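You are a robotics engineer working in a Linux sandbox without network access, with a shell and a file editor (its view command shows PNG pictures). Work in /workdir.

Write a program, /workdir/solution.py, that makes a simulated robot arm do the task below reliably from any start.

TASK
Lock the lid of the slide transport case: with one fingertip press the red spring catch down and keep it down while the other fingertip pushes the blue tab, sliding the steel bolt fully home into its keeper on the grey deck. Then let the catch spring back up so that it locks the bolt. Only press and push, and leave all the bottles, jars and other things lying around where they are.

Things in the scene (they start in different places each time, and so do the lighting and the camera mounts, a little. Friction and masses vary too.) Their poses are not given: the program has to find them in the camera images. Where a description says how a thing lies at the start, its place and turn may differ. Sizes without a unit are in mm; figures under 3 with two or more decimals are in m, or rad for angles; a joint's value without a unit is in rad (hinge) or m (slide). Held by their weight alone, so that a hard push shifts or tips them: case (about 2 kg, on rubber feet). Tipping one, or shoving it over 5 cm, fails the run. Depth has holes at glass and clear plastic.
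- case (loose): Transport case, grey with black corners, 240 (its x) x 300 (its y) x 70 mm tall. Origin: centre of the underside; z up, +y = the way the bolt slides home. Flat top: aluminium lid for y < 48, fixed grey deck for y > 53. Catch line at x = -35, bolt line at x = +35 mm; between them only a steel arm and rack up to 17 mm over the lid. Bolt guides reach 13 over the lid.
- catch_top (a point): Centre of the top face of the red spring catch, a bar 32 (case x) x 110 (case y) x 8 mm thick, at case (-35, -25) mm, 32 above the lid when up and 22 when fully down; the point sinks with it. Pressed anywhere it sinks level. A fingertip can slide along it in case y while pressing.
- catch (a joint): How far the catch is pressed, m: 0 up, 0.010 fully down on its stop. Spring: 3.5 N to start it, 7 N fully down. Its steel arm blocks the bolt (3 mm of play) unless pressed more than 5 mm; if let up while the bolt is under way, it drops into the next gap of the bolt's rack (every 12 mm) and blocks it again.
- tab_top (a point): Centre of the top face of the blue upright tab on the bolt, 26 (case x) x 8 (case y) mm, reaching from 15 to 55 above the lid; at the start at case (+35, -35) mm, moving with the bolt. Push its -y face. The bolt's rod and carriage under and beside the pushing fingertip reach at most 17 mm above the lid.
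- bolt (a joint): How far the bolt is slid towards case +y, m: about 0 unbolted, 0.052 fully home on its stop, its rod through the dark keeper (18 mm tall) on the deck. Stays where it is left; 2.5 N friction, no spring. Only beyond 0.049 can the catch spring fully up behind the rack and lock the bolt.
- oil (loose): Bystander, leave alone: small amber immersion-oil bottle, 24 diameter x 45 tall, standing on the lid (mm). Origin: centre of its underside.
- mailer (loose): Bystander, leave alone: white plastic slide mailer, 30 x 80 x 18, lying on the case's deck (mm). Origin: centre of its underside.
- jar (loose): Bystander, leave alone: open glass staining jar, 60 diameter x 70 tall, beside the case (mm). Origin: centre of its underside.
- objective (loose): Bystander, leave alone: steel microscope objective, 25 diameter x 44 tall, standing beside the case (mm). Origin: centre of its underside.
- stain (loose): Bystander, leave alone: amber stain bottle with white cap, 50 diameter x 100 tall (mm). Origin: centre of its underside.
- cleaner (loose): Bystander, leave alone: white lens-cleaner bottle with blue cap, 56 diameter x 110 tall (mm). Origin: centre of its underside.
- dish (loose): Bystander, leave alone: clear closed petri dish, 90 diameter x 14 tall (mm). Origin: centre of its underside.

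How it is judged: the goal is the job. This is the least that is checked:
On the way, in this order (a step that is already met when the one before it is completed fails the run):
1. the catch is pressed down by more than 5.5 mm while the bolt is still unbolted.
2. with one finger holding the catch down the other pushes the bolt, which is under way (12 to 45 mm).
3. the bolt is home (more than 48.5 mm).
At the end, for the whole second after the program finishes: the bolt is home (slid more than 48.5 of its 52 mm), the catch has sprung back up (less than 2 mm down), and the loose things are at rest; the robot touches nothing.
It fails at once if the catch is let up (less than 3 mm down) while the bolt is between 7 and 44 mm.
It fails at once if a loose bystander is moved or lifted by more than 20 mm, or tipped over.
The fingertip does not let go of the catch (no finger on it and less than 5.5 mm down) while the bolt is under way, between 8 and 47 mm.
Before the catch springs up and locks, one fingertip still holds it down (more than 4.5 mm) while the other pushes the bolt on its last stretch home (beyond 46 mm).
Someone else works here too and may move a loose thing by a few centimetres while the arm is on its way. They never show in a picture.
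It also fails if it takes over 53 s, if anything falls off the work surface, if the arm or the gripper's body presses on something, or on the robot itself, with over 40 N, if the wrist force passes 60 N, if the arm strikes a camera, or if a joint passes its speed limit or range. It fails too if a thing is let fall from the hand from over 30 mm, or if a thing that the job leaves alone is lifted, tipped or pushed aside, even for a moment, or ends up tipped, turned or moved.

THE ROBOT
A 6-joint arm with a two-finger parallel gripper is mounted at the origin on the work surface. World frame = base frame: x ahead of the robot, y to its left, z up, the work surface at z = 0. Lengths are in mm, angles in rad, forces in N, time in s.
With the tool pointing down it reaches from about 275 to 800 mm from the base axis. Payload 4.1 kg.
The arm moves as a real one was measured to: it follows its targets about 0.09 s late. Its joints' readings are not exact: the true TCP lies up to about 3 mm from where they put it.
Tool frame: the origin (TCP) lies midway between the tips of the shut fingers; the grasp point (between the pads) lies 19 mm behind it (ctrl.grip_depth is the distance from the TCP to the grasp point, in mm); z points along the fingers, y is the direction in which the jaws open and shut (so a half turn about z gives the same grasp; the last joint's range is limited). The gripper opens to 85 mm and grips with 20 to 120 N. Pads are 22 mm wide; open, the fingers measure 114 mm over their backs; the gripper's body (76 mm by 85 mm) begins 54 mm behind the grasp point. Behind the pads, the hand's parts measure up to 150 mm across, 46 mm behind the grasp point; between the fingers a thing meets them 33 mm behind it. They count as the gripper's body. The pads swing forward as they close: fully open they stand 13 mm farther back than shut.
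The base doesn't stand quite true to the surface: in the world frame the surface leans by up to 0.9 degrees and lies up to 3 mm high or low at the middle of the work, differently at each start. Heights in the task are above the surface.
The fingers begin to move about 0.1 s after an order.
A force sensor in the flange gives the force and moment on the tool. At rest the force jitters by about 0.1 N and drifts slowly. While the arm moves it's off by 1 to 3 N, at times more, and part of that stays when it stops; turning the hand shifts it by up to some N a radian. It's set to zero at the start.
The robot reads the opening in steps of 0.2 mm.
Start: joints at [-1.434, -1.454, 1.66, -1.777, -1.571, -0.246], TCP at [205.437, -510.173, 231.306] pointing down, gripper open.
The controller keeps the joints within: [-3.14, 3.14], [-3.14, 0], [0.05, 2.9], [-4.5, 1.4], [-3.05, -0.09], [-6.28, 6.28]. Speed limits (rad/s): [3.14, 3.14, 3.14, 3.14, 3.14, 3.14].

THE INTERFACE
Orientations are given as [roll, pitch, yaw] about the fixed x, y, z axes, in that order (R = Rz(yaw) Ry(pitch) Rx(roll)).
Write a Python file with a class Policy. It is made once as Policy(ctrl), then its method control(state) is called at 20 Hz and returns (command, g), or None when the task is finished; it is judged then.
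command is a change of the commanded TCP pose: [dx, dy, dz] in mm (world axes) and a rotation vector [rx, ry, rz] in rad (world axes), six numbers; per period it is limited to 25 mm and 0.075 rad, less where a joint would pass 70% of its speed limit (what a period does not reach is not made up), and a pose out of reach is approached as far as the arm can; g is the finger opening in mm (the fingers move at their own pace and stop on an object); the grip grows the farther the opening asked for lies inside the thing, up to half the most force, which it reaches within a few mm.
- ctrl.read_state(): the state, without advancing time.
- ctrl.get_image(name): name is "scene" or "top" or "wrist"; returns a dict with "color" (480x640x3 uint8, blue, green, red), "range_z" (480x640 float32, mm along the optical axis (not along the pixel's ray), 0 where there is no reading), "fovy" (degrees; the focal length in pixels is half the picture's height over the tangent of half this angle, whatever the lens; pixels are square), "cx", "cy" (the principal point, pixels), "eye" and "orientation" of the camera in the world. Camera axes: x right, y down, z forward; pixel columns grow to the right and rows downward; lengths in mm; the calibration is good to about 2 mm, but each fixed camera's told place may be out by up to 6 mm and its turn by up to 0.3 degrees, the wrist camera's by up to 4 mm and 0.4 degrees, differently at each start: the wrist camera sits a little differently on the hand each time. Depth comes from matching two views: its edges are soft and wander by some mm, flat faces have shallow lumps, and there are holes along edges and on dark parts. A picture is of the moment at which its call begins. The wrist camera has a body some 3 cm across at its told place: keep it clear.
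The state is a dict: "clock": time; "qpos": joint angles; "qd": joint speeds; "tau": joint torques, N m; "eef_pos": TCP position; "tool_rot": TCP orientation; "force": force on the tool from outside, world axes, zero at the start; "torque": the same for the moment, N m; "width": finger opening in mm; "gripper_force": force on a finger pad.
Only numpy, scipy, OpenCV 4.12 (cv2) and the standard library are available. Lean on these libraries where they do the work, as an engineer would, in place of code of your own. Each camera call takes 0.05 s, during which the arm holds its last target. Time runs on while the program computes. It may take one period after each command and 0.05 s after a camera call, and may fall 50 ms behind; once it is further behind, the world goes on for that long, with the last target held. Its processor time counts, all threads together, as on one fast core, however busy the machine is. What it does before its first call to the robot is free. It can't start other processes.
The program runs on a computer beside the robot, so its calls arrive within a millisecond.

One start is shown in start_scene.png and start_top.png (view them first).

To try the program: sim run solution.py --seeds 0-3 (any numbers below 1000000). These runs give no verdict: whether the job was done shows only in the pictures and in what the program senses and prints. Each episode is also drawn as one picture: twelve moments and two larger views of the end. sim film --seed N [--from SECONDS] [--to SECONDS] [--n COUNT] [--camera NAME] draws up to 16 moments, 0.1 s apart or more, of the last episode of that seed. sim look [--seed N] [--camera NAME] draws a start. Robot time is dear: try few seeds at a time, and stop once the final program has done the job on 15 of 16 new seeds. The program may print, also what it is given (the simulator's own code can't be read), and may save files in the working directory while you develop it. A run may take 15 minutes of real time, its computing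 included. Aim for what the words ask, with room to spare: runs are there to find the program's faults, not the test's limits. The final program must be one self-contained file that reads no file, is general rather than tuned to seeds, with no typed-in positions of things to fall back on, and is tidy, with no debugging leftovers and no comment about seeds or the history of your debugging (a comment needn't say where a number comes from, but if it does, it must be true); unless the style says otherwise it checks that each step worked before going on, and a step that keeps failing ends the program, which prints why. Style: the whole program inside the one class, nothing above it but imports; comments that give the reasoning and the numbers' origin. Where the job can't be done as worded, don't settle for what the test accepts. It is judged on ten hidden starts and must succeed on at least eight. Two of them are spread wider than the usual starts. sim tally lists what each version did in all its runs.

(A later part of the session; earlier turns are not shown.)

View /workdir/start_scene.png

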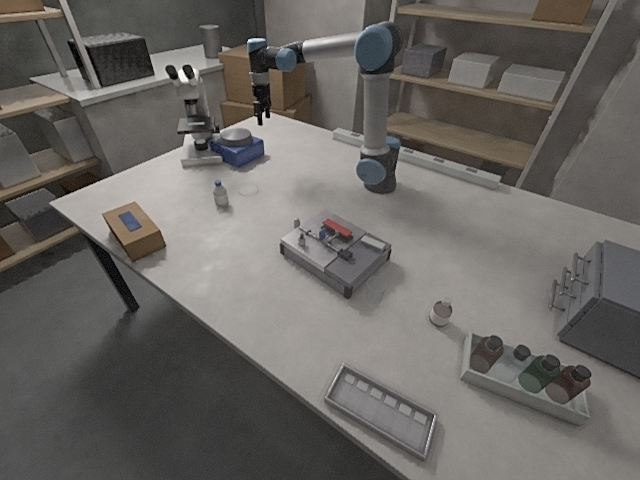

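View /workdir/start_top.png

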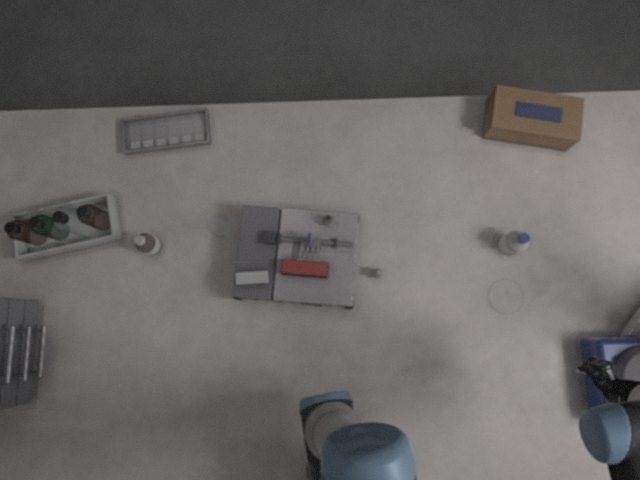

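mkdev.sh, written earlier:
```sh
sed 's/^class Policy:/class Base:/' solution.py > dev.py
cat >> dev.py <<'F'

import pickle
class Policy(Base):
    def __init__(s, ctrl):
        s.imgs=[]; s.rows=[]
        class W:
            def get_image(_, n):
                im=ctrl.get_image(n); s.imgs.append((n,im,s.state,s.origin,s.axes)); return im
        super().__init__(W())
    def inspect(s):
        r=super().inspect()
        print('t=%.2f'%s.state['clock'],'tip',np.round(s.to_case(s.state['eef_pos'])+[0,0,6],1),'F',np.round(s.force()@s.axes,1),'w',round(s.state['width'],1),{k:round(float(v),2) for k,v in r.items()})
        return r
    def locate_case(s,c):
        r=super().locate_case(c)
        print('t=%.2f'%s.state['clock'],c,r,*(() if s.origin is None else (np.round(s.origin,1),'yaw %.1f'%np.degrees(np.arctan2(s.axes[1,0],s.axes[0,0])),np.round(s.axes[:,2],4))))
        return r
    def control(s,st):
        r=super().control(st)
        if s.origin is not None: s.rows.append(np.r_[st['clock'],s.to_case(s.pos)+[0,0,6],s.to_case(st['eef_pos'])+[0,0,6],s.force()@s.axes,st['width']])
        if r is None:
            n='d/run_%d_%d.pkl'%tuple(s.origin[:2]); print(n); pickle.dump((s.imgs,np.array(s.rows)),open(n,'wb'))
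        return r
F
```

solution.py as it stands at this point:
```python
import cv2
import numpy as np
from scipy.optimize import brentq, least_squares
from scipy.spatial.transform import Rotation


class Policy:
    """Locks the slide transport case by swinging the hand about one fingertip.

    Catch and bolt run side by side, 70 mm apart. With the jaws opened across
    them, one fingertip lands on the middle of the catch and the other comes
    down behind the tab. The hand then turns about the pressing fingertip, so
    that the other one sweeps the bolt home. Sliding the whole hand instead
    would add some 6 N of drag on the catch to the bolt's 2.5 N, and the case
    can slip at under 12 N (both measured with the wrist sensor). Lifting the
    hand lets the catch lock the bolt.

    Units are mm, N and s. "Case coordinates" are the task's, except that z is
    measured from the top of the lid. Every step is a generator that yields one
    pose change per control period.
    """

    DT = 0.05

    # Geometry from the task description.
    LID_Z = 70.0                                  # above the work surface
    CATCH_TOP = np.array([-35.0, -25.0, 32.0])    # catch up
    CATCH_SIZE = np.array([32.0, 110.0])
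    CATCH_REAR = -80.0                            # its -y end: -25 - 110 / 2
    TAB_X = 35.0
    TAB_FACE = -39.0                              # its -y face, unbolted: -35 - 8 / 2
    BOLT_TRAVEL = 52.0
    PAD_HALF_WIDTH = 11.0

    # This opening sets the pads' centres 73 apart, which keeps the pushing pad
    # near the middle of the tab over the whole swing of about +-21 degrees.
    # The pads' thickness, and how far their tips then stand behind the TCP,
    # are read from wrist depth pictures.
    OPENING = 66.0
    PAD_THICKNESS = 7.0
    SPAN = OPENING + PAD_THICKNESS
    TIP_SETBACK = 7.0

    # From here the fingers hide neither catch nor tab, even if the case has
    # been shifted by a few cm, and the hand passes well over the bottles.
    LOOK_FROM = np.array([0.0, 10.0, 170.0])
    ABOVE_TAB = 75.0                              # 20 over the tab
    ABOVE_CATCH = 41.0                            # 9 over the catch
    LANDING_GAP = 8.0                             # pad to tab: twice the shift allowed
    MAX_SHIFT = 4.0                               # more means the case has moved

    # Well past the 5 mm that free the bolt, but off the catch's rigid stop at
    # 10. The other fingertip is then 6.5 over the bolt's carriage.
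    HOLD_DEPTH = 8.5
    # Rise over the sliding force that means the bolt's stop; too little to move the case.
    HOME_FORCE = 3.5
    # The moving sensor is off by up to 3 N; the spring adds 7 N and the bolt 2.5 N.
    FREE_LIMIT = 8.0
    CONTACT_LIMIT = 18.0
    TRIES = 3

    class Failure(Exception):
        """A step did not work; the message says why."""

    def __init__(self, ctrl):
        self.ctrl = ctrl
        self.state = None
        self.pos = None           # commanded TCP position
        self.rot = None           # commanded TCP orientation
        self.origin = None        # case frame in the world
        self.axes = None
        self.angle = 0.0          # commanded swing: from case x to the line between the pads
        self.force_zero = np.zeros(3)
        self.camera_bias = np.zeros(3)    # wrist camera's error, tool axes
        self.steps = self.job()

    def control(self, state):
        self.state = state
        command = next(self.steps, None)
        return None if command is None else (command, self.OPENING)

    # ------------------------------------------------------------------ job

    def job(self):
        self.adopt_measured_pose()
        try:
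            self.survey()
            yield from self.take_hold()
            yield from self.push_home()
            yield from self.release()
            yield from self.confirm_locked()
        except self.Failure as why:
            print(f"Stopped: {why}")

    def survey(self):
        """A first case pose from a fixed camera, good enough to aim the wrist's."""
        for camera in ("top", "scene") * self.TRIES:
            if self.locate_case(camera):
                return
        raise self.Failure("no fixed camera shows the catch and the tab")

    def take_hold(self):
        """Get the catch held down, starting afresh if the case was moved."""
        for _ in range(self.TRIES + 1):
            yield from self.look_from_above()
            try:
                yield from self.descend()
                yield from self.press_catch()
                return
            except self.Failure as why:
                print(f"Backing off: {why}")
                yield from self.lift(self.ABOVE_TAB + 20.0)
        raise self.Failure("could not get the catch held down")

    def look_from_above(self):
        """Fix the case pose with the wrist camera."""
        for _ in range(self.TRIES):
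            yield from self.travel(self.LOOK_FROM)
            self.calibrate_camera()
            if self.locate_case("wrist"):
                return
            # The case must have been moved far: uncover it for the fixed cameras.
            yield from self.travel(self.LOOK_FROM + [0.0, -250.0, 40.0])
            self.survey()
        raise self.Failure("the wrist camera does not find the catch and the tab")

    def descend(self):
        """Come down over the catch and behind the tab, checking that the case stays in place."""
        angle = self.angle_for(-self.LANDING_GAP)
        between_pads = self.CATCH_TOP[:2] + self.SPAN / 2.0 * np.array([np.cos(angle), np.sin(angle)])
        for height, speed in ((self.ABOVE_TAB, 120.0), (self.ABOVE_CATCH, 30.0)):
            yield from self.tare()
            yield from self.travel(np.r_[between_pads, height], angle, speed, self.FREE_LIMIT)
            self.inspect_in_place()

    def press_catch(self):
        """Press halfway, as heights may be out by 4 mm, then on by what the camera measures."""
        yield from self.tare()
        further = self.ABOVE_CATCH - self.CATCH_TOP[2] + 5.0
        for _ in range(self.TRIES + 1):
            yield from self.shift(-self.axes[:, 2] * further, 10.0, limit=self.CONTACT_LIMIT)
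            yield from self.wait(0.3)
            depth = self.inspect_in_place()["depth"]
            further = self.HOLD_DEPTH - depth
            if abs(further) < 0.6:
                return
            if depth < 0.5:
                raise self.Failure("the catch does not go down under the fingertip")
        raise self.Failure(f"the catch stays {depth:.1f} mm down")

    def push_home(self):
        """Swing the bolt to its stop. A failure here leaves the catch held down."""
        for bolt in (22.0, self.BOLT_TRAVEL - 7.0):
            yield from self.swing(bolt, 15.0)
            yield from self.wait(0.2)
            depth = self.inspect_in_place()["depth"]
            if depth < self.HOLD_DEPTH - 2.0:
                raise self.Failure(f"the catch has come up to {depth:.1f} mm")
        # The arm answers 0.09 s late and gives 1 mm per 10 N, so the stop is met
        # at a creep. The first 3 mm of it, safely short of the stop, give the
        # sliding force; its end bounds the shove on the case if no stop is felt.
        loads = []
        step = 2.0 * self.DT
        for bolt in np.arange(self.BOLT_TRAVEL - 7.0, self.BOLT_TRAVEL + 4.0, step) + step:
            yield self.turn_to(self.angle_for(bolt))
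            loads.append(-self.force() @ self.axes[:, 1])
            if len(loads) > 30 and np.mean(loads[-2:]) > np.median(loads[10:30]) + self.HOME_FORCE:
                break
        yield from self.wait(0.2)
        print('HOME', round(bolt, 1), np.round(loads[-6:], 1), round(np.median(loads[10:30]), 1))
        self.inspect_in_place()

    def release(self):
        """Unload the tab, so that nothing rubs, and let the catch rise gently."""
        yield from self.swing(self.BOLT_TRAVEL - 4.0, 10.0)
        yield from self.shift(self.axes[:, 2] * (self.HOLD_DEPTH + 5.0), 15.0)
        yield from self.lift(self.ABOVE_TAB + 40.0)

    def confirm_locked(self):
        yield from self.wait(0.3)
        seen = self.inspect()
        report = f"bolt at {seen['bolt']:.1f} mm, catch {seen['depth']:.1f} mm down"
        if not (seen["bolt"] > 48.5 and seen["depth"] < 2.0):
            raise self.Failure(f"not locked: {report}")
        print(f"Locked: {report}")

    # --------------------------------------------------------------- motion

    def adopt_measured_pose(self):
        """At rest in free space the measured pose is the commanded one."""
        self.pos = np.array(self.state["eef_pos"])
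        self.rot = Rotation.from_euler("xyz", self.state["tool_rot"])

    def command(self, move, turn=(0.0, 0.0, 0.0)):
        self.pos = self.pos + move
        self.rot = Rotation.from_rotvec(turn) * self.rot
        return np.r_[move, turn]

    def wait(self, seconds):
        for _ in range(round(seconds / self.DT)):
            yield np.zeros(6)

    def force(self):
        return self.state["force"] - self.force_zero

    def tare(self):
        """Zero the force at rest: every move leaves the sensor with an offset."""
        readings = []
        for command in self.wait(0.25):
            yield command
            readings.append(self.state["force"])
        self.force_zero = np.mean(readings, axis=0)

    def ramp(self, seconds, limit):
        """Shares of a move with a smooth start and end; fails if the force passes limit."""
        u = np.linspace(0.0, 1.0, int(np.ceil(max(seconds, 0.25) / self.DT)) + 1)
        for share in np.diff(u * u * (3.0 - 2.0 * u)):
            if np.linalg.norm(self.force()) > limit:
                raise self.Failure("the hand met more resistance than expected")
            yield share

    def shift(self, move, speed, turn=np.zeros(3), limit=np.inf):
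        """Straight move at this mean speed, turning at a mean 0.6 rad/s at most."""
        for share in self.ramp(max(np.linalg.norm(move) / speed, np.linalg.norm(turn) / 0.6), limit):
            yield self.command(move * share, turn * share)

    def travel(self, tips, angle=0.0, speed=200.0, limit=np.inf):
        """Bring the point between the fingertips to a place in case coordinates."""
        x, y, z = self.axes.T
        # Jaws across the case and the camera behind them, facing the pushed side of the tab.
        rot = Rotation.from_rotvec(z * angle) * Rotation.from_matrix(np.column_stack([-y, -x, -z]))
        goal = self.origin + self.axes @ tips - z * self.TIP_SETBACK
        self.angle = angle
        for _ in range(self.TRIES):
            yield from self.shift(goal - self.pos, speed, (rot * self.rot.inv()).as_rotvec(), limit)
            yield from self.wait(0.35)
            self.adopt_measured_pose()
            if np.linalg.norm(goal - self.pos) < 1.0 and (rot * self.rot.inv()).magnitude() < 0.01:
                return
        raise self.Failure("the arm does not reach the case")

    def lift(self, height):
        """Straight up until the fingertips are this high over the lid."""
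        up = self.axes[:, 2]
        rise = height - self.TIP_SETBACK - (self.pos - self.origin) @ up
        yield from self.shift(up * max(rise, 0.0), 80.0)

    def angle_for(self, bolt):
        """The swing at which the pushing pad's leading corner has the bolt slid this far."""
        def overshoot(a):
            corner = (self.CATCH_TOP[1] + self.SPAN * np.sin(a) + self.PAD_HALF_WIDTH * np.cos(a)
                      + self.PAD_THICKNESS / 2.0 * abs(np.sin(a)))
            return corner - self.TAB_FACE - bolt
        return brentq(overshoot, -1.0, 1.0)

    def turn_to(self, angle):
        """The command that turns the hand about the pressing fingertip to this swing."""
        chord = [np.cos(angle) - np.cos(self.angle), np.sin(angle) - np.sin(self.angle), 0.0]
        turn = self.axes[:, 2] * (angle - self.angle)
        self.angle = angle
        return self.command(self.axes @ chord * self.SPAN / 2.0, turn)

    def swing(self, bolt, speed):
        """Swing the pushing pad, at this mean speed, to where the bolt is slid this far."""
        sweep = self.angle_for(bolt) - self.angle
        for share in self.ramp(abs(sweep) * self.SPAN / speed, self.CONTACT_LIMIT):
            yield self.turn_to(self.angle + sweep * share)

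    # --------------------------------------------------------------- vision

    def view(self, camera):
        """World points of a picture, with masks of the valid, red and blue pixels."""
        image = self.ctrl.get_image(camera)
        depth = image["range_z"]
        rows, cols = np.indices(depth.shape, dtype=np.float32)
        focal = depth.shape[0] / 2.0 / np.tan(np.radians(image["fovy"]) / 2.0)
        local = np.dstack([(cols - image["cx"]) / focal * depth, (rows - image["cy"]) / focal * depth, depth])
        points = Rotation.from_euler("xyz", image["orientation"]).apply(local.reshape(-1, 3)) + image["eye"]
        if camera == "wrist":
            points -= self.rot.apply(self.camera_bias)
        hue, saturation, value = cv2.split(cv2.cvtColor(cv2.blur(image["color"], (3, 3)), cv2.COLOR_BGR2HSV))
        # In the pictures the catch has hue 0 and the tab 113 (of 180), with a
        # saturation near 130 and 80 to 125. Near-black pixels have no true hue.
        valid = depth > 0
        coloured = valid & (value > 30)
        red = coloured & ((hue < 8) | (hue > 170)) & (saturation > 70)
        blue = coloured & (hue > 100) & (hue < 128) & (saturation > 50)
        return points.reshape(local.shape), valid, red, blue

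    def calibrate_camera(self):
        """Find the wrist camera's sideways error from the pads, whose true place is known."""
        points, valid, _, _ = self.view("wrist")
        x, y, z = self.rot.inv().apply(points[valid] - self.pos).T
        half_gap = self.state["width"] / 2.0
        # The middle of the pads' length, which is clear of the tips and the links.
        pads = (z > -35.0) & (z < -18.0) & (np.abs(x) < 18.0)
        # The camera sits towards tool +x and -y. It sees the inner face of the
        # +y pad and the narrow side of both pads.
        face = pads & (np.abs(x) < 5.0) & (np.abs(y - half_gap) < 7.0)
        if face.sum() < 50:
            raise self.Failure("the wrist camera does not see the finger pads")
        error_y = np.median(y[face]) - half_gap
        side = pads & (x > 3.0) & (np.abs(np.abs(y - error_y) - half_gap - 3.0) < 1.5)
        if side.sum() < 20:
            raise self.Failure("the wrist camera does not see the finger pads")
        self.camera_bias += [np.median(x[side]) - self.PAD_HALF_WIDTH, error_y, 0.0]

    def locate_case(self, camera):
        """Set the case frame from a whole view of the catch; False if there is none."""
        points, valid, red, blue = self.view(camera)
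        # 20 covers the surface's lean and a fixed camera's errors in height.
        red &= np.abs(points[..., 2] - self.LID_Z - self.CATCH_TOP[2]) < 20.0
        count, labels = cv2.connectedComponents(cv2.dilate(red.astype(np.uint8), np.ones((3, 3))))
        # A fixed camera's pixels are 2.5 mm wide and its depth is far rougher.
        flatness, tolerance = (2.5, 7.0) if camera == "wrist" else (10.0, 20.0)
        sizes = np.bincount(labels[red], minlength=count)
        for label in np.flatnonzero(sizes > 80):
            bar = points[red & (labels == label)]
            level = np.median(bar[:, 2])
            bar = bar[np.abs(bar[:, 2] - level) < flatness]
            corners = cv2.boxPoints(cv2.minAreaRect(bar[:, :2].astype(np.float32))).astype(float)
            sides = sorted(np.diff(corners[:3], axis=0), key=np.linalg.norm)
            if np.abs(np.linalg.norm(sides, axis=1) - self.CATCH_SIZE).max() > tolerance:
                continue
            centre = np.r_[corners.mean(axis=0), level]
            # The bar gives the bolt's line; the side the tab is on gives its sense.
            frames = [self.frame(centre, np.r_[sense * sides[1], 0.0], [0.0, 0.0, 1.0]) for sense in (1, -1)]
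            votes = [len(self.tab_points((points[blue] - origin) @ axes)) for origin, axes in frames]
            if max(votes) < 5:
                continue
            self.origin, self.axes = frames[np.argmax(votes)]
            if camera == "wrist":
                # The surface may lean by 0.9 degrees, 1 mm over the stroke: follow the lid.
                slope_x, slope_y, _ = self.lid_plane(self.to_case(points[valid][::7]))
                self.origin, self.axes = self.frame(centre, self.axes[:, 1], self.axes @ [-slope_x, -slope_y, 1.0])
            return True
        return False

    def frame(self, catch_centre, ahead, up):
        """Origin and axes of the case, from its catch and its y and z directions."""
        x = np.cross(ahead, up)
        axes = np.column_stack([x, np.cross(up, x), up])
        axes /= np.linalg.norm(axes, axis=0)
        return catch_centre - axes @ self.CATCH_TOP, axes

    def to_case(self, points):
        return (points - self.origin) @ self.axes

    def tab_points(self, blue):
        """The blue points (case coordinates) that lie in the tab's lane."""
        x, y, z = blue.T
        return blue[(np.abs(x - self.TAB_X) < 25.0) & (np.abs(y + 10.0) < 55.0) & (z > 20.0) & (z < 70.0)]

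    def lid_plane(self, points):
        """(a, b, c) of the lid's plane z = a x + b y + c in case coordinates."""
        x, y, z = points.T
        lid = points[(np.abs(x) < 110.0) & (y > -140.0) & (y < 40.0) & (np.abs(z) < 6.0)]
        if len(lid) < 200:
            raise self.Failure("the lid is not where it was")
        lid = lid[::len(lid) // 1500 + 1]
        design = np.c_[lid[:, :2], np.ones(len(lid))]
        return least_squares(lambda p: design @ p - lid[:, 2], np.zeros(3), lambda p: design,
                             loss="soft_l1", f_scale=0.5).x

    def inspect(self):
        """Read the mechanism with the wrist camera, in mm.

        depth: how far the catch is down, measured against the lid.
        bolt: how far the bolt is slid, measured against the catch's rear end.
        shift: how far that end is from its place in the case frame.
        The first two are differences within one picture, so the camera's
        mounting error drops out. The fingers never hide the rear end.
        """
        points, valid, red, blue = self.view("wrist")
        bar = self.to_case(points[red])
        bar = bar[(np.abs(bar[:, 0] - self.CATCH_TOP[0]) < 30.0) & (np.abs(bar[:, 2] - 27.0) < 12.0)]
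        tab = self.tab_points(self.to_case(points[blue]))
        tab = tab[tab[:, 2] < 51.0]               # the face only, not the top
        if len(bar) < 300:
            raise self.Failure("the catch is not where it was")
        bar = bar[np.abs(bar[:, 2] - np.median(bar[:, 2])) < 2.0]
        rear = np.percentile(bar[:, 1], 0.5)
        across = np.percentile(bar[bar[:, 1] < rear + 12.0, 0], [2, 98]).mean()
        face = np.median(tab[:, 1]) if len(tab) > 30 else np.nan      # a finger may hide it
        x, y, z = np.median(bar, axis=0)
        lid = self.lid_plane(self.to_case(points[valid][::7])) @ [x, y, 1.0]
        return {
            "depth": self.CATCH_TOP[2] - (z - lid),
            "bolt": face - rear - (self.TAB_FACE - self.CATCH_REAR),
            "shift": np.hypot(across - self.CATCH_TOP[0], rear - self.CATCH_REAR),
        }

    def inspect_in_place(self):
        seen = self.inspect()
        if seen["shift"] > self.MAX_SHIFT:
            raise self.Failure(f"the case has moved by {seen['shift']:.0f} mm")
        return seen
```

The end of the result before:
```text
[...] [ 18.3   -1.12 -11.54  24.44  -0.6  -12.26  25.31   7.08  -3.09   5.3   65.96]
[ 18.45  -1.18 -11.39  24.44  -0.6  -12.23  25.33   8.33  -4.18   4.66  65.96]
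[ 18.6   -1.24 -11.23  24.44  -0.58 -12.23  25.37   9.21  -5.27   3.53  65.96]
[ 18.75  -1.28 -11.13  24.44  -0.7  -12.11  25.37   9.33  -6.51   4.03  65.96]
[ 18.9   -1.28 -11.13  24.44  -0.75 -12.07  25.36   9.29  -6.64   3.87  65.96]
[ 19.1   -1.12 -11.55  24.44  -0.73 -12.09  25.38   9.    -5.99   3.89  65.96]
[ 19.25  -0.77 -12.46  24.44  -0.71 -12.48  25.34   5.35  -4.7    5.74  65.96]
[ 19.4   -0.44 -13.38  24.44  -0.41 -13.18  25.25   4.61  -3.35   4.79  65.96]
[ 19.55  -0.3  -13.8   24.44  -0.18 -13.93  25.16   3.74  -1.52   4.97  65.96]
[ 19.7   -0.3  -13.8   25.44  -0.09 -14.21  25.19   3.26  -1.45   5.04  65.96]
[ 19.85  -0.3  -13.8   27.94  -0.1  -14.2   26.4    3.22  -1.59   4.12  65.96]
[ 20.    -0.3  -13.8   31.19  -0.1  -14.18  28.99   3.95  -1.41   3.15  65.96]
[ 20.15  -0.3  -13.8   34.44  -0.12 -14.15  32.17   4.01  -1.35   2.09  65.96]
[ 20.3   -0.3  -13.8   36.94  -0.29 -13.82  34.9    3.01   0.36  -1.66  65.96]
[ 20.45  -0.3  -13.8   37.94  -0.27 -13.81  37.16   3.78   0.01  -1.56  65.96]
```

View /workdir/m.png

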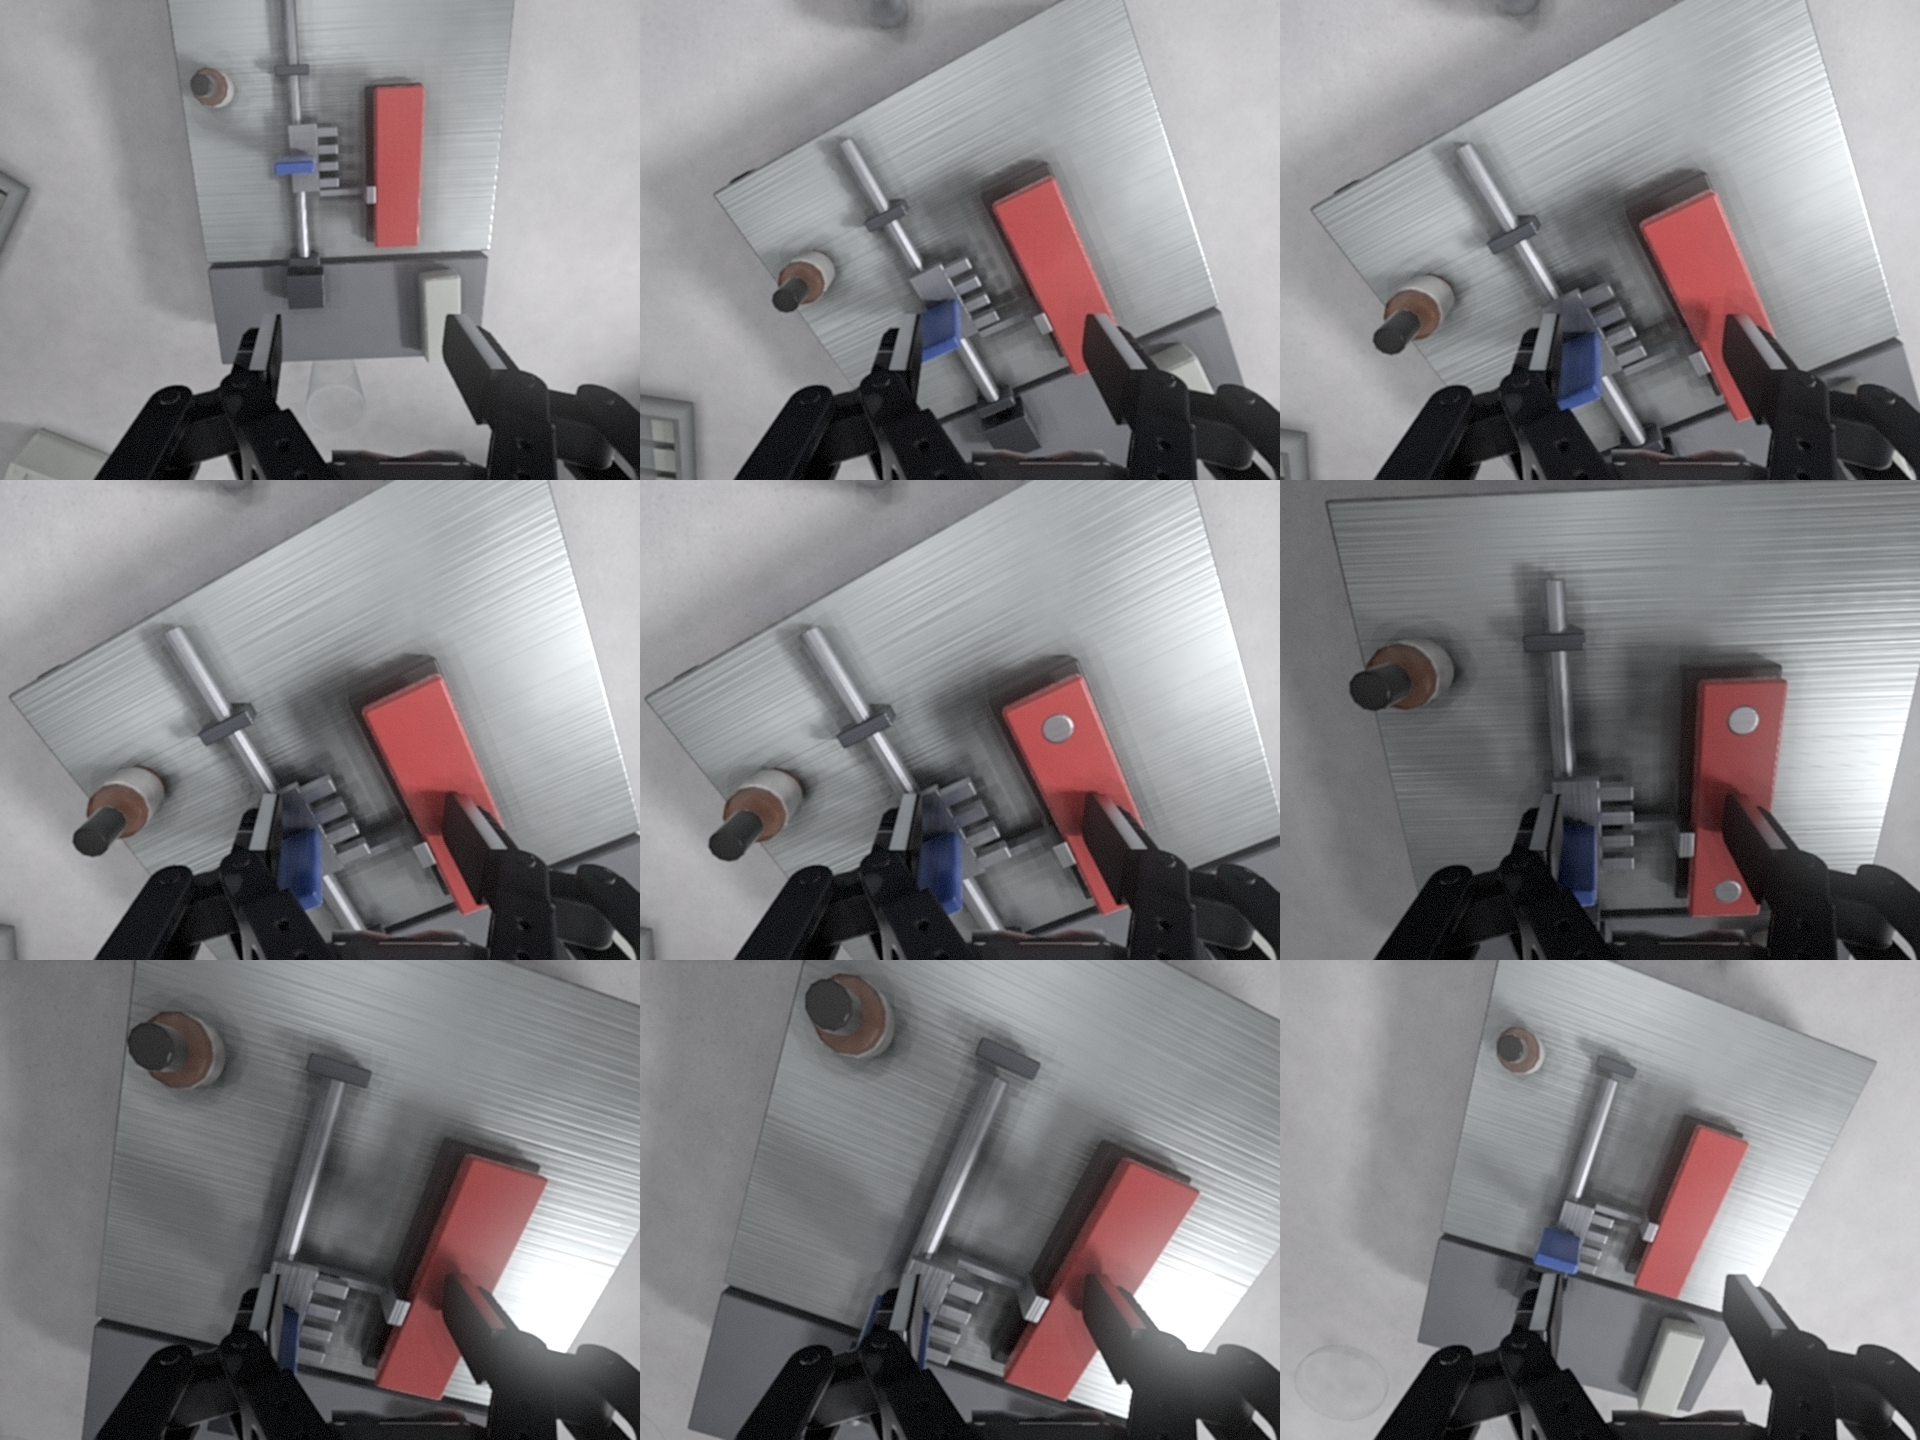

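```bash
cd /workdir; cat > off.py <<'E'
import pickle,sys,numpy as np,cv2
from solution import *
np.set_printoptions(precision=1,suppress=True,linewidth=160)
for f in sys.argv[1:]:
    I,R=pickle.load(open(f,'rb')); print(f)
    class C:
        def get_image(s,n): return s.im
    c=C(); p=Policy(c)
    for k,(n,im,st,o,ax) in enumerate(I):
        if n!='wrist': continue
        c.im=im; p.state=st; p.adopt_measured_pose(); p.origin,p.axes=I[-1][3:5]
        if k==1: p.calibrate_camera(); continue
        P,valid,red,blue=p.view('wrist')
        eye=p.to_case(im['eye']-p.rot.apply(p.camera_bias))
        b=p.to_case(P[red]); b=b[(abs(b[:,0]+35)<30)&(abs(b[:,2]-27)<15)]; z=np.median(b[:,2])
        d=b-eye; A=eye+d*((z-eye[2])/d[:,2:]); B=eye+d*((z-8-eye[2])/d[:,2:])
        t=p.tab_points(p.to_case(P[blue])); t=t[t[:,2]<51]
        top=b[abs(b[:,2]-z)<2]
        print('rear old %.1f new %.1f front %.1f'%(np.percentile(top[:,1],.5),np.percentile(np.maximum(A,B)[:,1],.3),np.percentile(np.minimum(A,B)[:,1],99.7)),'tab',len(t),np.percentile(t[:,1],[10,50,90]) if len(t) else '', 'z %.1f'%z,eye)
E
python3 off.py d/run_624_-44.pkl d/run_628_128.pkl d/run_624_-42.pkl
```

```text
d/run_624_-44.pkl
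rear old -78.2 new -80.5 front 28.2 tab 324 [-37.6 -36.9 -26.2] z 32.1 [ 21.8 -74.1 302.7]
rear old -80.3 new -80.6 front 26.2 tab 1211 [-38.6 -37.9 -33.5] z 32.0 [ -21.6 -128.9  209.2]
rear old -80.4 new -80.2 front 26.3 tab 1896 [-38.8 -37.9 -35.3] z 32.0 [ -21.6 -128.8  175.2]
rear old -80.5 new -80.2 front 26.3 tab 2175 [-38.9 -37.9 -35.9] z 26.9 [ -21.6 -128.8  161.4]
rear old -80.4 new -80.1 front 26.4 tab 2171 [-38.9 -37.8 -36. ] z 23.7 [ -21.6 -128.8  158.2]
rear old -80.3 new -80.3 front 27.7 tab 1997 [-18.2 -17.4 -16.5] z 23.6 [  20.8 -113.9  158.3]
rear old -79.7 new -80.1 front 27.9 tab 1060 [2.7 5.2 6.1] z 23.8 [ 45.6 -92.5 158.7]
rear old -79.3 new -80.2 front 28.1 tab 951 [ 3.1 11.7 14.1] z 23.8 [ 52.8 -83.7 158.8]
rear old -78.2 new -79.8 front 28.4 tab 996 [11.4 12.1 20.5] z 32.0 [ 48.1 -88.7 249.2]
d/run_628_128.pkl
rear old -78.6 new -80.1 front 28.3 tab 202 [-38.5 -36.3 -28.6] z 32.0 [ 17.6 -65.4 296. ]
rear old -80.1 new -79.1 front 26.1 tab 1165 [-39.5 -38.9 -33.6] z 32.2 [ -25.  -126.7  209.2]
rear old -80.4 new -80.0 front 26.5 tab 1880 [-39.9 -39.1 -34.5] z 32.2 [ -25.  -126.7  175.2]
rear old -80.5 new -80.2 front 26.9 tab 2167 [-40.  -39.1 -35.7] z 26.3 [ -25.  -126.7  161.6]
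rear old -80.6 new -80.2 front 27.0 tab 2210 [-39.9 -39.  -35. ] z 23.8 [ -25.  -126.7  159.1]
rear old -80.2 new -79.6 front 28.0 tab 1886 [-18.3 -17.6 -15.7] z 23.9 [  16.6 -113.5  159.3]
rear old -79.8 new -79.7 front 28.2 tab 913 [4.4 5.3 7.8] z 24.1 [ 41.4 -93.3 159.7]
rear old -79.4 new -79.6 front 28.3 tab 612 [ 8.5 12.8 14.7] z 24.2 [ 49.  -84.  159.8]
rear old -78.4 new -79.7 front 28.9 tab 958 [12.6 13.3 20. ] z 32.2 [ 44.1 -89.7 249.2]
d/run_624_-42.pkl
rear old -81.9 new -82.6 front 25.5 tab 871 [-41.2 -39.7 -36.2] z 32.1 [  22.9 -146.2  210.2]
rear old -82.5 new -82.3 front 16.6 tab 1111 [-40.9 -39.8 -38.5] z 32.0 [  22.9 -146.1  176.2]
rear old -82.6 new -82.3 front 7.0 tab 1256 [-41.2 -39.8 -38.7] z 31.1 [  22.9 -146.1  166.8]
rear old -82.7 new -81.9 front 6.8 tab 1028 [-43.5 -39.8 -38.7] z 21.8 [  22.9 -146.1  157.3]
rear old -82.6 new -81.9 front 6.9 tab 1069 [-43.  -39.8 -38.7] z 22.8 [  22.9 -146.1  158.4]
rear old -82.4 new -82.2 front 24.7 tab 1336 [-31.  -30.1 -29. ] z 22.8 [  23.2 -126.9  158.7]
rear old -82.1 new -82.3 front 25.8 tab 1336 [-13.8 -13.1 -12.2] z 22.7 [  23.3 -109.9  158.7]
rear old -81.8 new -82.3 front 25.5 tab 1346 [3.  4.  5.5] z 22.8 [ 23.3 -92.9 158.7]
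rear old -72.0 new -72.8 front 35.4 tab 1318 [18.9 19.8 20.9] z 22.8 [ 23.2 -77.  158.7]
rear old -71.3 new -73.1 front 36.0 tab 1018 [19.3 20.  28.2] z 32.0 [ 22.9 -79.1 250.2]
```

```bash
cd /workdir; cat > edit2.py <<'E'
s=open('solution.py').read()
def between(a,b,new):
    global s
    i=s.index(a); j=s.index(b,i) if b else len(s); s=s[:i]+new+s[j:]
def rep(a,b):
    global s
    assert s.count(a)==1,a; s=s.replace(a,b)
rep('''    CATCH_REAR =''','''    CATCH_THICKNESS = 8.0
    CATCH_REAR =''')
rep("ABOVE_TAB = 75.0                              # 20 over the tab","ABOVE_TAB = 68.0                              # 13 over the tab")
between("    # The moving sensor","    TRIES",'''    # Generous, as moving and turning put the sensor off by several N. In
    # contact, the spring's 7 N and the bolt's forces come on top.
    FREE_LIMIT = 10.0
    CONTACT_LIMIT = 22.0
''')
rep('''        self.origin = None ''','''        self.start_pose = None
        self.origin = None ''')
rep('''        self.adopt_measured_pose()
        try:''','''        self.adopt_measured_pose()
        self.start_pose = self.pos, self.rot
        try:''')
between("    def look_from_above","    def descend",'''    def look_from_above(self):
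        """Fix the case pose with the wrist camera, from squarely above it."""
        for _ in range(self.TRIES + 1):
            yield from self.travel(self.LOOK_FROM)
            aimed_origin, aimed_axes = self.origin, self.axes
            self.calibrate_camera()
            if not self.locate_case("wrist"):
                # The case must have been moved far: uncover it for the fixed cameras.
                yield from self.go_to(*self.start_pose)
                self.survey()
            elif np.linalg.norm(self.origin - aimed_origin) < 20.0 and self.axes[:, 1] @ aimed_axes[:, 1] > 0.98:
                return
        raise self.Failure("the wrist camera gets no steady view of the catch and the tab")

''')
rep("(self.ABOVE_TAB, 120.0), (self.ABOVE_CATCH, 30.0)):","(self.ABOVE_TAB, 100.0), (self.ABOVE_CATCH, 14.0)):")
rep('''        for height, speed in''','''        # Slowly once below the tab's top, so that a touch is stopped in time.
        for height, speed in''')
between("    def push_home","    def release",'''    def push_home(self):
        """Swing the bolt to its stop. A failure here leaves the catch held down."""
        creep_from = self.BOLT_TRAVEL - 7.0
        for bolt in (creep_from / 2.0, creep_from):
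            yield from self.swing(bolt, 15.0)
            yield from self.check_stroke(bolt)
        # The arm answers 0.09 s late and was measured to give 1 mm per 10 N, so
        # the stop is met at a creep of 2 mm/s. The first 3 mm (30 periods), safely
        # short of the stop, give the sliding force. Should the stop not be felt,
        # the creep ends 4 mm past it, which bounds the shove on the case.
        loads = []
        for bolt in np.arange(creep_from, self.BOLT_TRAVEL + 4.0, 2.0 * self.DT):
            yield self.turn_to(self.angle_for(bolt))
            loads.append(-self.force() @ self.axes[:, 1])
            if bolt > self.BOLT_TRAVEL - 1.0 and np.mean(loads[-2:]) > np.median(loads[10:30]) + self.HOME_FORCE:
                break
        yield from self.check_stroke(self.BOLT_TRAVEL)

    def check_stroke(self, bolt):
        """The catch must still be down and the tab, where visible, must have come along."""
        yield from self.wait(0.25)
        seen = self.inspect()
        if seen["depth"] < self.HOLD_DEPTH - 2.5:
            raise self.Failure(f"the catch has come up to {seen['depth']:.1f} mm")
        if seen["bolt"] < bolt - 5.0:
            raise self.Failure(f"the bolt stays at {seen['bolt']:.0f} mm instead of {bolt:.0f} mm")

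''')
rep("yield from self.lift(self.ABOVE_TAB + 40.0)","yield from self.lift(self.ABOVE_TAB + 60.0)")
between("    def travel","    def lift",'''    def go_to(self, pos, rot, speed=200.0, limit=np.inf):
        """Free move to a world pose; what the controller clips off is made up."""
        for _ in range(self.TRIES):
            yield from self.shift(pos - self.pos, speed, (rot * self.rot.inv()).as_rotvec(), limit)
            yield from self.wait(0.35)
            self.adopt_measured_pose()
            if np.linalg.norm(pos - self.pos) < 1.0 and (rot * self.rot.inv()).magnitude() < 0.01:
                return
        raise self.Failure("the arm does not reach its goal")

    def travel(self, tips, angle=0.0, speed=200.0, limit=np.inf):
        """Bring the point between the fingertips to a place in case coordinates."""
        x, y, z = self.axes.T
        # Jaws across the case and the camera behind them, facing the pushed side of the tab.
        rot = Rotation.from_rotvec(z * angle) * Rotation.from_matrix(np.column_stack([-y, -x, -z]))
        self.angle = angle
        yield from self.go_to(self.origin + self.axes @ tips - z * self.TIP_SETBACK, rot, speed, limit)

''')
rep('''"""World points of a picture, with masks of the valid, red and blue pixels."""''','''"""A picture's world points, masks of its valid, red and blue pixels, and its eye."""''')
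between("        points = Rotation.from_euler","        hue, sat",'''        eye = np.array(image["eye"])
        if camera == "wrist":
            eye -= self.rot.apply(self.camera_bias)
        points = Rotation.from_euler("xyz", image["orientation"]).apply(local.reshape(-1, 3)) + eye
''')
rep("valid, red, blue\n\n","valid, red, blue, eye\n\n")
rep('points, valid, _, _ = ','points, valid, *_ = ')
rep('points, valid, red, blue = self.view(camera)','points, valid, red, blue, _ = self.view(camera)')
rep('''            if max(votes) < 5:
                continue
''','''            # A fixed camera may miss the small tab; the wrist's then puts the sense right.
            if camera == "wrist" and max(votes) < 20:
                continue
''')
rep("no fixed camera shows the catch and the tab","no fixed camera shows the catch")
between('        points, valid, red, blue = self.view("wrist")',"    def inspect_in_place",'''        points, valid, red, blue, eye = self.view("wrist")
        bar = self.to_case(points[red])
        bar = bar[(np.abs(bar[:, 0] - self.CATCH_TOP[0]) < 30.0) & (np.abs(bar[:, 2] - 27.0) < 15.0)]
        if len(bar) < 300:
            raise self.Failure("the catch is not where it was")
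        x, y, z = np.median(bar, axis=0)
        lid = self.lid_plane(self.to_case(points[valid][::7])) @ [x, y, 1.0]

        # Depth is soft at edges, so the rear end comes from the colour outline:
        # every red pixel's ray is ahead of it somewhere within the bar's thickness.
        eye = self.to_case(eye)
        rays = (bar - eye) / (bar - eye)[:, 2:]
        top, bottom = (eye + rays * (level - eye[2]) for level in (z, z - self.CATCH_THICKNESS))
        rear = np.percentile(np.maximum(top[:, 1], bottom[:, 1]), 0.3)
        across = np.percentile(bar[top[:, 1] < rear + 15.0, 0], [2, 98]).mean()

        tab = self.tab_points(self.to_case(points[blue]))
        tab = tab[tab[:, 2] < 51.0]               # the face only, not the top at 55
        face = np.median(tab[:, 1]) if len(tab) > 200 else np.nan     # a finger may hide it
        return {
            "depth": self.CATCH_TOP[2] - (z - lid),
            "bolt": face - rear - (self.TAB_FACE - self.CATCH_REAR),
            "shift": np.hypot(across - self.CATCH_TOP[0], rear - self.CATCH_REAR),
        }

''')
open('solution.py','w').write(s)
E
python3 edit2.py
python3 - <<'E'
s=open('/workdir/mkdev.sh').read()
s=s.replace("    def control(s,st):","""    def check_stroke(s,b):
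        print('  swing',round(np.degrees(s.angle),1),'home is',round(np.degrees(s.angle_for(52)),1),'cap',round(np.degrees(s.angle_for(55.9)),1)) if b==52 else 0
        yield from super().check_stroke(b)
    def control(s,st):""")
open('/workdir/mkdev.sh','w').write(s)
E
sh mkdev.sh; sim run dev.py --seeds 2-5
```

```text
seed 2: ran (23.25 s)
  peaks (forces smoothed over 0.04 s; joint_speed as a share of its limit): {'wrist_N': 11.15, 'joint_speed': 0.31}
  printed:
    t=0.00 top True [617.8 -13.5  72. ] yaw -23.2 [0. 0. 1.] bias [0. 0. 0.]
    t=3.70 wrist True [613.4  -9.3  67.7] yaw -21.0 [-0.0015 -0.0128  0.9999] bias [-3.2  0.6  0. ]
    t=5.60 tip [ -2.5 -41.7  68. ] F [-1.6  0.1  0. ] w 66.0 {'depth': -0.01, 'bolt': 0.17, 'shift': 0.84}
    t=8.20 tip [ -2.5 -41.7  41. ] F [ 0.4  0.1 -0.5] w 66.0 {'depth': -0.01, 'bolt': 0.46, 'shift': 0.96}
    t=10.20 tip [ -2.4 -41.7  27.4] F [-2.4 -0.9  6.2] w 66.0 {'depth': 8.07, 'bolt': 0.19, 'shift': 0.88}
    t=12.65 tip [  1.8 -26.6  27.4] F [ 1.9 -2.5  4.1] w 66.0 {'depth': 8.05, 'bolt': 22.87, 'shift': 0.66}
    t=14.45 tip [  0.8 -15.6  27.7] F [ 4.1 -1.7  5.7] w 66.0 {'depth': 7.79, 'bolt': 44.77, 'shift': 0.48}
      swing 22.4 home is 21.3 cap 24.6
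    t=18.95 tip [ -0.2 -12.1  27.8] F [ 7.8 -6.1  4.8] w 66.0 {'depth': 7.7, 'bolt': 52.4, 'shift': 0.65}
    t=21.90 tip [ -0.3 -13.8 128. ] F [ 1.2  0.3 -0. ] w 66.0 {'depth': 0.12, 'bolt': 52.84, 'shift': 1.69}
    Locked: bolt at 52.8 mm, catch 0.1 mm down
    d/run_613_-9.pkl
seed 3: ran (24.2 s)
  peaks (forces smoothed over 0.04 s; joint_speed as a share of its limit): {'wrist_N': 8.91, 'joint_speed': 0.27}
  printed:
    t=0.00 top True [563.9  -8.7  62.3] yaw -1.7 [0. 0. 1.] bias [0. 0. 0.]
    t=3.55 wrist True [566.5  -3.8  68.6] yaw -1.9 [-0.0198 -0.0072  0.9998] bias [ 0.5 -0.2  0. ]
    t=5.35 tip [ -2.5 -41.7  68. ] F [ 1.4  0.5 -0.2] w 66.0 {'depth': 0.12, 'bolt': -0.15, 'shift': 1.62}
    t=7.95 tip [ -2.5 -41.7  41. ] F [-0.9 -0.5  0.2] w 66.0 {'depth': 0.15, 'bolt': -0.46, 'shift': 1.36}
    t=9.95 tip [ -2.5 -41.7  27.3] F [-2.4  0.4  5.4] w 66.0 {'depth': 5.82, 'bolt': -0.51, 'shift': 1.51}
    t=10.60 tip [ -2.5 -41.7  24.6] F [-3.1  0.4  5.9] w 66.0 {'depth': 8.5, 'bolt': -0.53, 'shift': 1.78}
    t=13.05 tip [  1.8 -26.7  24.8] F [ 0.3 -1.8  4.2] w 66.0 {'depth': 8.35, 'bolt': 22.43, 'shift': 1.61}
    t=14.85 tip [  0.7 -15.7  25. ] F [ 0.9 -1.4  5.6] w 66.0 {'depth': 8.08, 'bolt': 44.86, 'shift': 1.4}
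      swing 23.1 home is 21.3 cap 24.6
    t=19.75 tip [ -0.7 -11.5  25.1] F [ 3.9 -5.2  5.4] w 66.0 {'depth': 7.98, 'bolt': 52.38, 'shift': 1.56}
    t=22.85 tip [ -0.3 -13.8 128. ] F [-0.2  1.1 -0.1] w 66.0 {'depth': 0.22, 'bolt': 52.27, 'shift': 2.81}
    Locked: bolt at 52.3 mm, catch 0.2 mm down
    d/run_566_-3.pkl
seed 4: ran (23.95 s)
  peaks (forces smoothed over 0.04 s; joint_speed as a share of its limit): {'wrist_N': 11.26, 'joint_speed': 0.27}
  printed:
    t=0.00 top True [620.3 -53.8  65.5] yaw -6.2 [0. 0. 1.] bias [0. 0. 0.]
    t=3.55 wrist True [624.8 -52.6  69.1] yaw -6.5 [ 4.6e-03 -6.0e-04  1.0e+00] bias [ 0.8 -0.3  0. ]
    t=5.40 tip [ -2.5 -41.7  68. ] F [-0.6  1.8 -0.4] w 66.0 {'depth': 0.09, 'bolt': 2.77, 'shift': 0.88}
    t=8.00 tip [ -2.5 -41.7  41. ] F [ 0.1 -0.4 -0.5] w 66.0 {'depth': 0.06, 'bolt': 2.61, 'shift': 1.05}
    t=10.00 tip [ -2.4 -41.7  27.7] F [-4.4 -0.5 11.3] w 66.0 {'depth': 10.14, 'bolt': 2.01, 'shift': 1.27}
    t=10.60 tip [ -2.5 -41.7  29.1] F [-2.6 -0.7  7. ] w 66.0 {'depth': 8.89, 'bolt': 2.21, 'shift': 1.16}
    t=13.05 tip [  1.8 -26.7  29.1] F [ 0.4 -4.3  5.5] w 66.0 {'depth': 8.75, 'bolt': 22.27, 'shift': 0.71}
    t=14.85 tip [  0.8 -15.7  29.4] F [ 2.7 -5.2  7.2] w 66.0 {'depth': 8.48, 'bolt': 44.55, 'shift': 1.28}
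      swing 22.8 home is 21.3 cap 24.6
    t=19.60 tip [ -0.6 -11.8  29.5] F [ 6.2 -9.   5.4] w 66.0 {'depth': 8.41, 'bolt': 52.32, 'shift': 1.13}
    t=22.60 tip [ -0.3 -13.8 128. ] F [ 0.1 -1.8  0.4] w 66.0 {'depth': 0.23, 'bolt': 53.34, 'shift': 1.32}
    Locked: bolt at 53.3 mm, catch 0.2 mm down
    d/run_624_-52.pkl
seed 5: ran (23.6 s)
  peaks (forces smoothed over 0.04 s; joint_speed as a share of its limit): {'wrist_N': 10.84, 'joint_speed': 0.33}
  printed:
    t=0.00 top True [571.3  -3.7  64. ] yaw -26.3 [0. 0. 1.] bias [0. 0. 0.]
    t=3.60 wrist True [571.9  -3.5  67.7] yaw -26.0 [-6.000e-04 -1.480e-02  9.999e-01] bias [3.2 0.2 0. ]
    t=5.45 tip [ -2.5 -41.7  68. ] F [1.7 0.6 0.9] w 66.0 {'depth': 0.28, 'bolt': 2.86, 'shift': 0.33}
    t=8.05 tip [ -2.6 -41.7  41. ] F [-0.5 -0.6 -0.7] w 66.0 {'depth': 0.28, 'bolt': 2.49, 'shift': 0.4}
    t=10.05 tip [ -2.5 -41.7  27.3] F [-1.8 -0.2  6.5] w 66.0 {'depth': 7.94, 'bolt': 2.04, 'shift': 0.44}
    t=12.50 tip [  1.7 -26.5  27.3] F [-0.4 -2.2  4.5] w 66.0 {'depth': 7.91, 'bolt': 21.9, 'shift': 0.51}
    t=14.30 tip [  0.8 -15.5  27.6] F [ 1.5 -2.5  6.4] w 66.0 {'depth': 7.68, 'bolt': 43.97, 'shift': 0.34}
      swing 23.1 home is 21.3 cap 24.6
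    t=19.20 tip [ -0.4 -11.5  27.7] F [ 4.5 -7.2  5.3] w 66.0 {'depth': 7.63, 'bolt': 51.8, 'shift': 0.23}
    t=22.25 tip [ -0.3 -13.8 128. ] F [-1.   0.6 -0.2] w 66.0 {'depth': 0.29, 'bolt': 52.75, 'shift': 1.11}
    Locked: bolt at 52.7 mm, catch 0.3 mm down
    d/run_571_-3.pkl
seed 2 drawn, picture: /workdir/pics/film_9_2.png
seed 3 drawn, picture: /workdir/pics/film_9_3.png
seed 4 drawn, picture: /workdir/pics/film_9_4.png
seed 5 drawn, picture: /workdir/pics/film_9_5.png
4 run
```

```bash
cd /workdir; cat > edit3.py <<'E'
s=open('solution.py').read()
def between(a,b,new):
    global s
    i=s.index(a); j=s.index(b,i) if b else len(s); s=s[:i]+new+s[j:]
def rep(a,b):
    global s
    assert s.count(a)==1,a; s=s.replace(a,b)
rep("ABOVE_CATCH = 41.0                            # 9 over the catch","ABOVE_CATCH = 43.0                            # 11 over the catch")
between("    def press_catch","    def push_home",'''    def press_catch(self):
        """Press only a little at first, as heights may be out by some 5 mm, then go by the camera."""
        yield from self.tare()
        further = self.ABOVE_CATCH - self.CATCH_TOP[2] + 2.0
        for _ in range(self.TRIES + 2):
            yield from self.shift(-self.axes[:, 2] * further, 10.0, limit=self.CONTACT_LIMIT)
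            yield from self.wait(0.3)
            depth = self.inspect_in_place()["depth"]
            if abs(self.HOLD_DEPTH - depth) < 0.4:
                return
            # Until the catch yields, the gap is unknown: close it in small steps.
            further = self.HOLD_DEPTH - depth if depth > 1.0 else 3.0
        raise self.Failure(f"the catch stays {depth:.1f} mm down")

''')
open('solution.py','w').write(s)
E
python3 edit3.py; sh mkdev.sh
sed 's/^class Policy(Base)/class Dev(Base)/' dev.py > fault.py
cat >> fault.py <<'E'
class Policy(Dev):
    n=0
    def survey(s):
        super().survey()
        c=s.origin+s.axes@s.CATCH_TOP
        s.origin,s.axes=s.frame(c+[25,20,0],-s.axes[:,1],s.axes[:,2])
    def look_from_above(s):
        yield from super().look_from_above()
        s.n+=1
        if s.n==1: s.origin=s.origin+[-22,25,0]
E
sim run fault.py --seeds 6-7
```

```text
seed 6: ran (35.8 s)
  peaks (forces smoothed over 0.04 s; joint_speed as a share of its limit): {'wrist_N': 9.7, 'joint_speed': 0.27}
  printed:
    t=0.00 top True [549.5 -24.5  70. ] yaw 18.5 [0. 0. 1.] bias [0. 0. 0.]
    t=5.55 wrist True [551.8 -24.1  75.2] yaw 16.8 [ 8.2e-03 -2.0e-04  1.0e+00] bias [0.4 0.9 0. ]
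    t=11.20 wrist True [553.4 -24.2  75.2] yaw 16.2 [ 0.0074 -0.0059  1.    ] bias [0.4 0.8 0. ]
    t=13.00 tip [ -2.5 -41.7  68. ] F [ 1.9 -1.2 -0.1] w 66.0 {'depth': 0.17, 'bolt': 6.96, 'shift': 33.05}
    Backing off: the case has moved by 33 mm
    t=14.45 wrist True [553.1 -23.   75.2] yaw 17.0 [ 0.0073 -0.0066  1.    ] bias [0.4 1.  0. ]
    t=15.15 wrist True [553.1 -23.7  75.2] yaw 16.7 [ 0.0075 -0.0058  1.    ] bias [0.4 0.9 0. ]
    t=17.00 tip [ -2.5 -41.7  68. ] F [ 0.8 -2.5 -0. ] w 66.0 {'depth': 0.2, 'bolt': 2.66, 'shift': 1.42}
    t=19.45 tip [ -2.5 -41.7  43. ] F [ 0.3  0.8 -0. ] w 66.0 {'depth': 0.21, 'bolt': 2.17, 'shift': 1.33}
    t=21.35 tip [ -2.5 -41.7  30.2] F [-2.   0.2  3.1] w 66.0 {'depth': 1.4, 'bolt': 2.09, 'shift': 1.15}
    t=22.45 tip [ -2.5 -41.8  23.2] F [-2.8  1.4  6. ] w 66.0 {'depth': 8.32, 'bolt': 1.97, 'shift': 1.35}
    t=24.90 tip [  1.7 -26.8  23.4] F [-0.4 -2.4  3.8] w 66.0 {'depth': 8.17, 'bolt': 22.64, 'shift': 0.91}
    t=26.70 tip [  0.7 -15.8  23.6] F [ 0.9 -1.3  5.9] w 66.0 {'depth': 7.94, 'bolt': 45.2, 'shift': 1.18}
      swing 22.7 home is 21.3 cap 24.6
    t=31.40 tip [ -0.7 -11.9  23.7] F [ 3.4 -4.7  3.9] w 66.0 {'depth': 7.83, 'bolt': 51.98, 'shift': 1.49}
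    t=34.45 tip [ -0.3 -13.8 128. ] F [-1.2  1.8 -0.9] w 66.0 {'depth': 0.25, 'bolt': 53.04, 'shift': 1.74}
    Locked: bolt at 53.0 mm, catch 0.3 mm down
    d/run_553_-23.pkl
seed 7: ran (34.2 s)
  peaks (forces smoothed over 0.04 s; joint_speed as a share of its limit): {'wrist_N': 10.86, 'joint_speed': 0.28}
  printed:
    t=0.00 top True [612.9  13.9  67.8] yaw -27.2 [0. 0. 1.] bias [0. 0. 0.]
    t=4.25 wrist True [613.5  16.2  72.7] yaw -27.4 [-0.0096 -0.0089  0.9999] bias [ 0.4 -1.2  0. ]
    t=9.95 wrist True [613.9  16.3  72.4] yaw -27.5 [-0.0099 -0.0186  0.9998] bias [ 0.4 -1.5  0. ]
    t=11.85 tip [ -2.5 -41.7  68. ] F [ 1.7 -1.4 -0.3] w 66.0 {'depth': 0.22, 'bolt': 3.06, 'shift': 26.03}
    Backing off: the case has moved by 26 mm
    t=13.35 wrist True [614.4  16.9  72.3] yaw -27.0 [-0.0105 -0.018   0.9998] bias [ 0.5 -1.4  0. ]
    t=14.05 wrist True [614.1  16.4  72.3] yaw -27.6 [-0.01   -0.0184  0.9998] bias [ 0.4 -1.3  0. ]
    t=15.90 tip [ -2.5 -41.7  68. ] F [-0.3 -1.5  0.2] w 66.0 {'depth': 0.16, 'bolt': 3.35, 'shift': 1.69}
    t=18.35 tip [ -2.5 -41.7  43. ] F [-0.3  0.3 -0.1] w 66.0 {'depth': 0.13, 'bolt': 3.12, 'shift': 1.53}
    t=20.25 tip [ -2.5 -41.7  30.2] F [-1.5 -0.8  3.6] w 66.0 {'depth': 3.41, 'bolt': 3.14, 'shift': 1.54}
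    t=21.15 tip [ -2.5 -41.7  25.2] F [-2.1 -1.6  5.9] w 66.0 {'depth': 8.39, 'bolt': 2.85, 'shift': 1.22}
    t=23.60 tip [  1.7 -26.5  25.2] F [ 0.6 -1.9  3.1] w 66.0 {'depth': 8.4, 'bolt': 23.56, 'shift': 1.33}
    t=25.40 tip [  0.8 -15.5  25.5] F [ 3.1 -1.4  6.2] w 66.0 {'depth': 8.12, 'bolt': 46.22, 'shift': 1.88}
      swing 22.3 home is 21.3 cap 24.6
    t=29.85 tip [ -0.3 -12.   25.6] F [ 5.4 -5.6  5. ] w 66.0 {'depth': 8.02, 'bolt': 53.39, 'shift': 1.8}
    t=32.85 tip [ -0.3 -13.8 128. ] F [ 0.5  1.5 -0.2] w 66.0 {'depth': 0.28, 'bolt': 53.82, 'shift': 1.76}
    Locked: bolt at 53.8 mm, catch 0.3 mm down
    d/run_614_16.pkl
seed 6 drawn, picture: /workdir/pics/film_11_6.png
seed 7 drawn, picture: /workdir/pics/film_11_7.png
2 run
```

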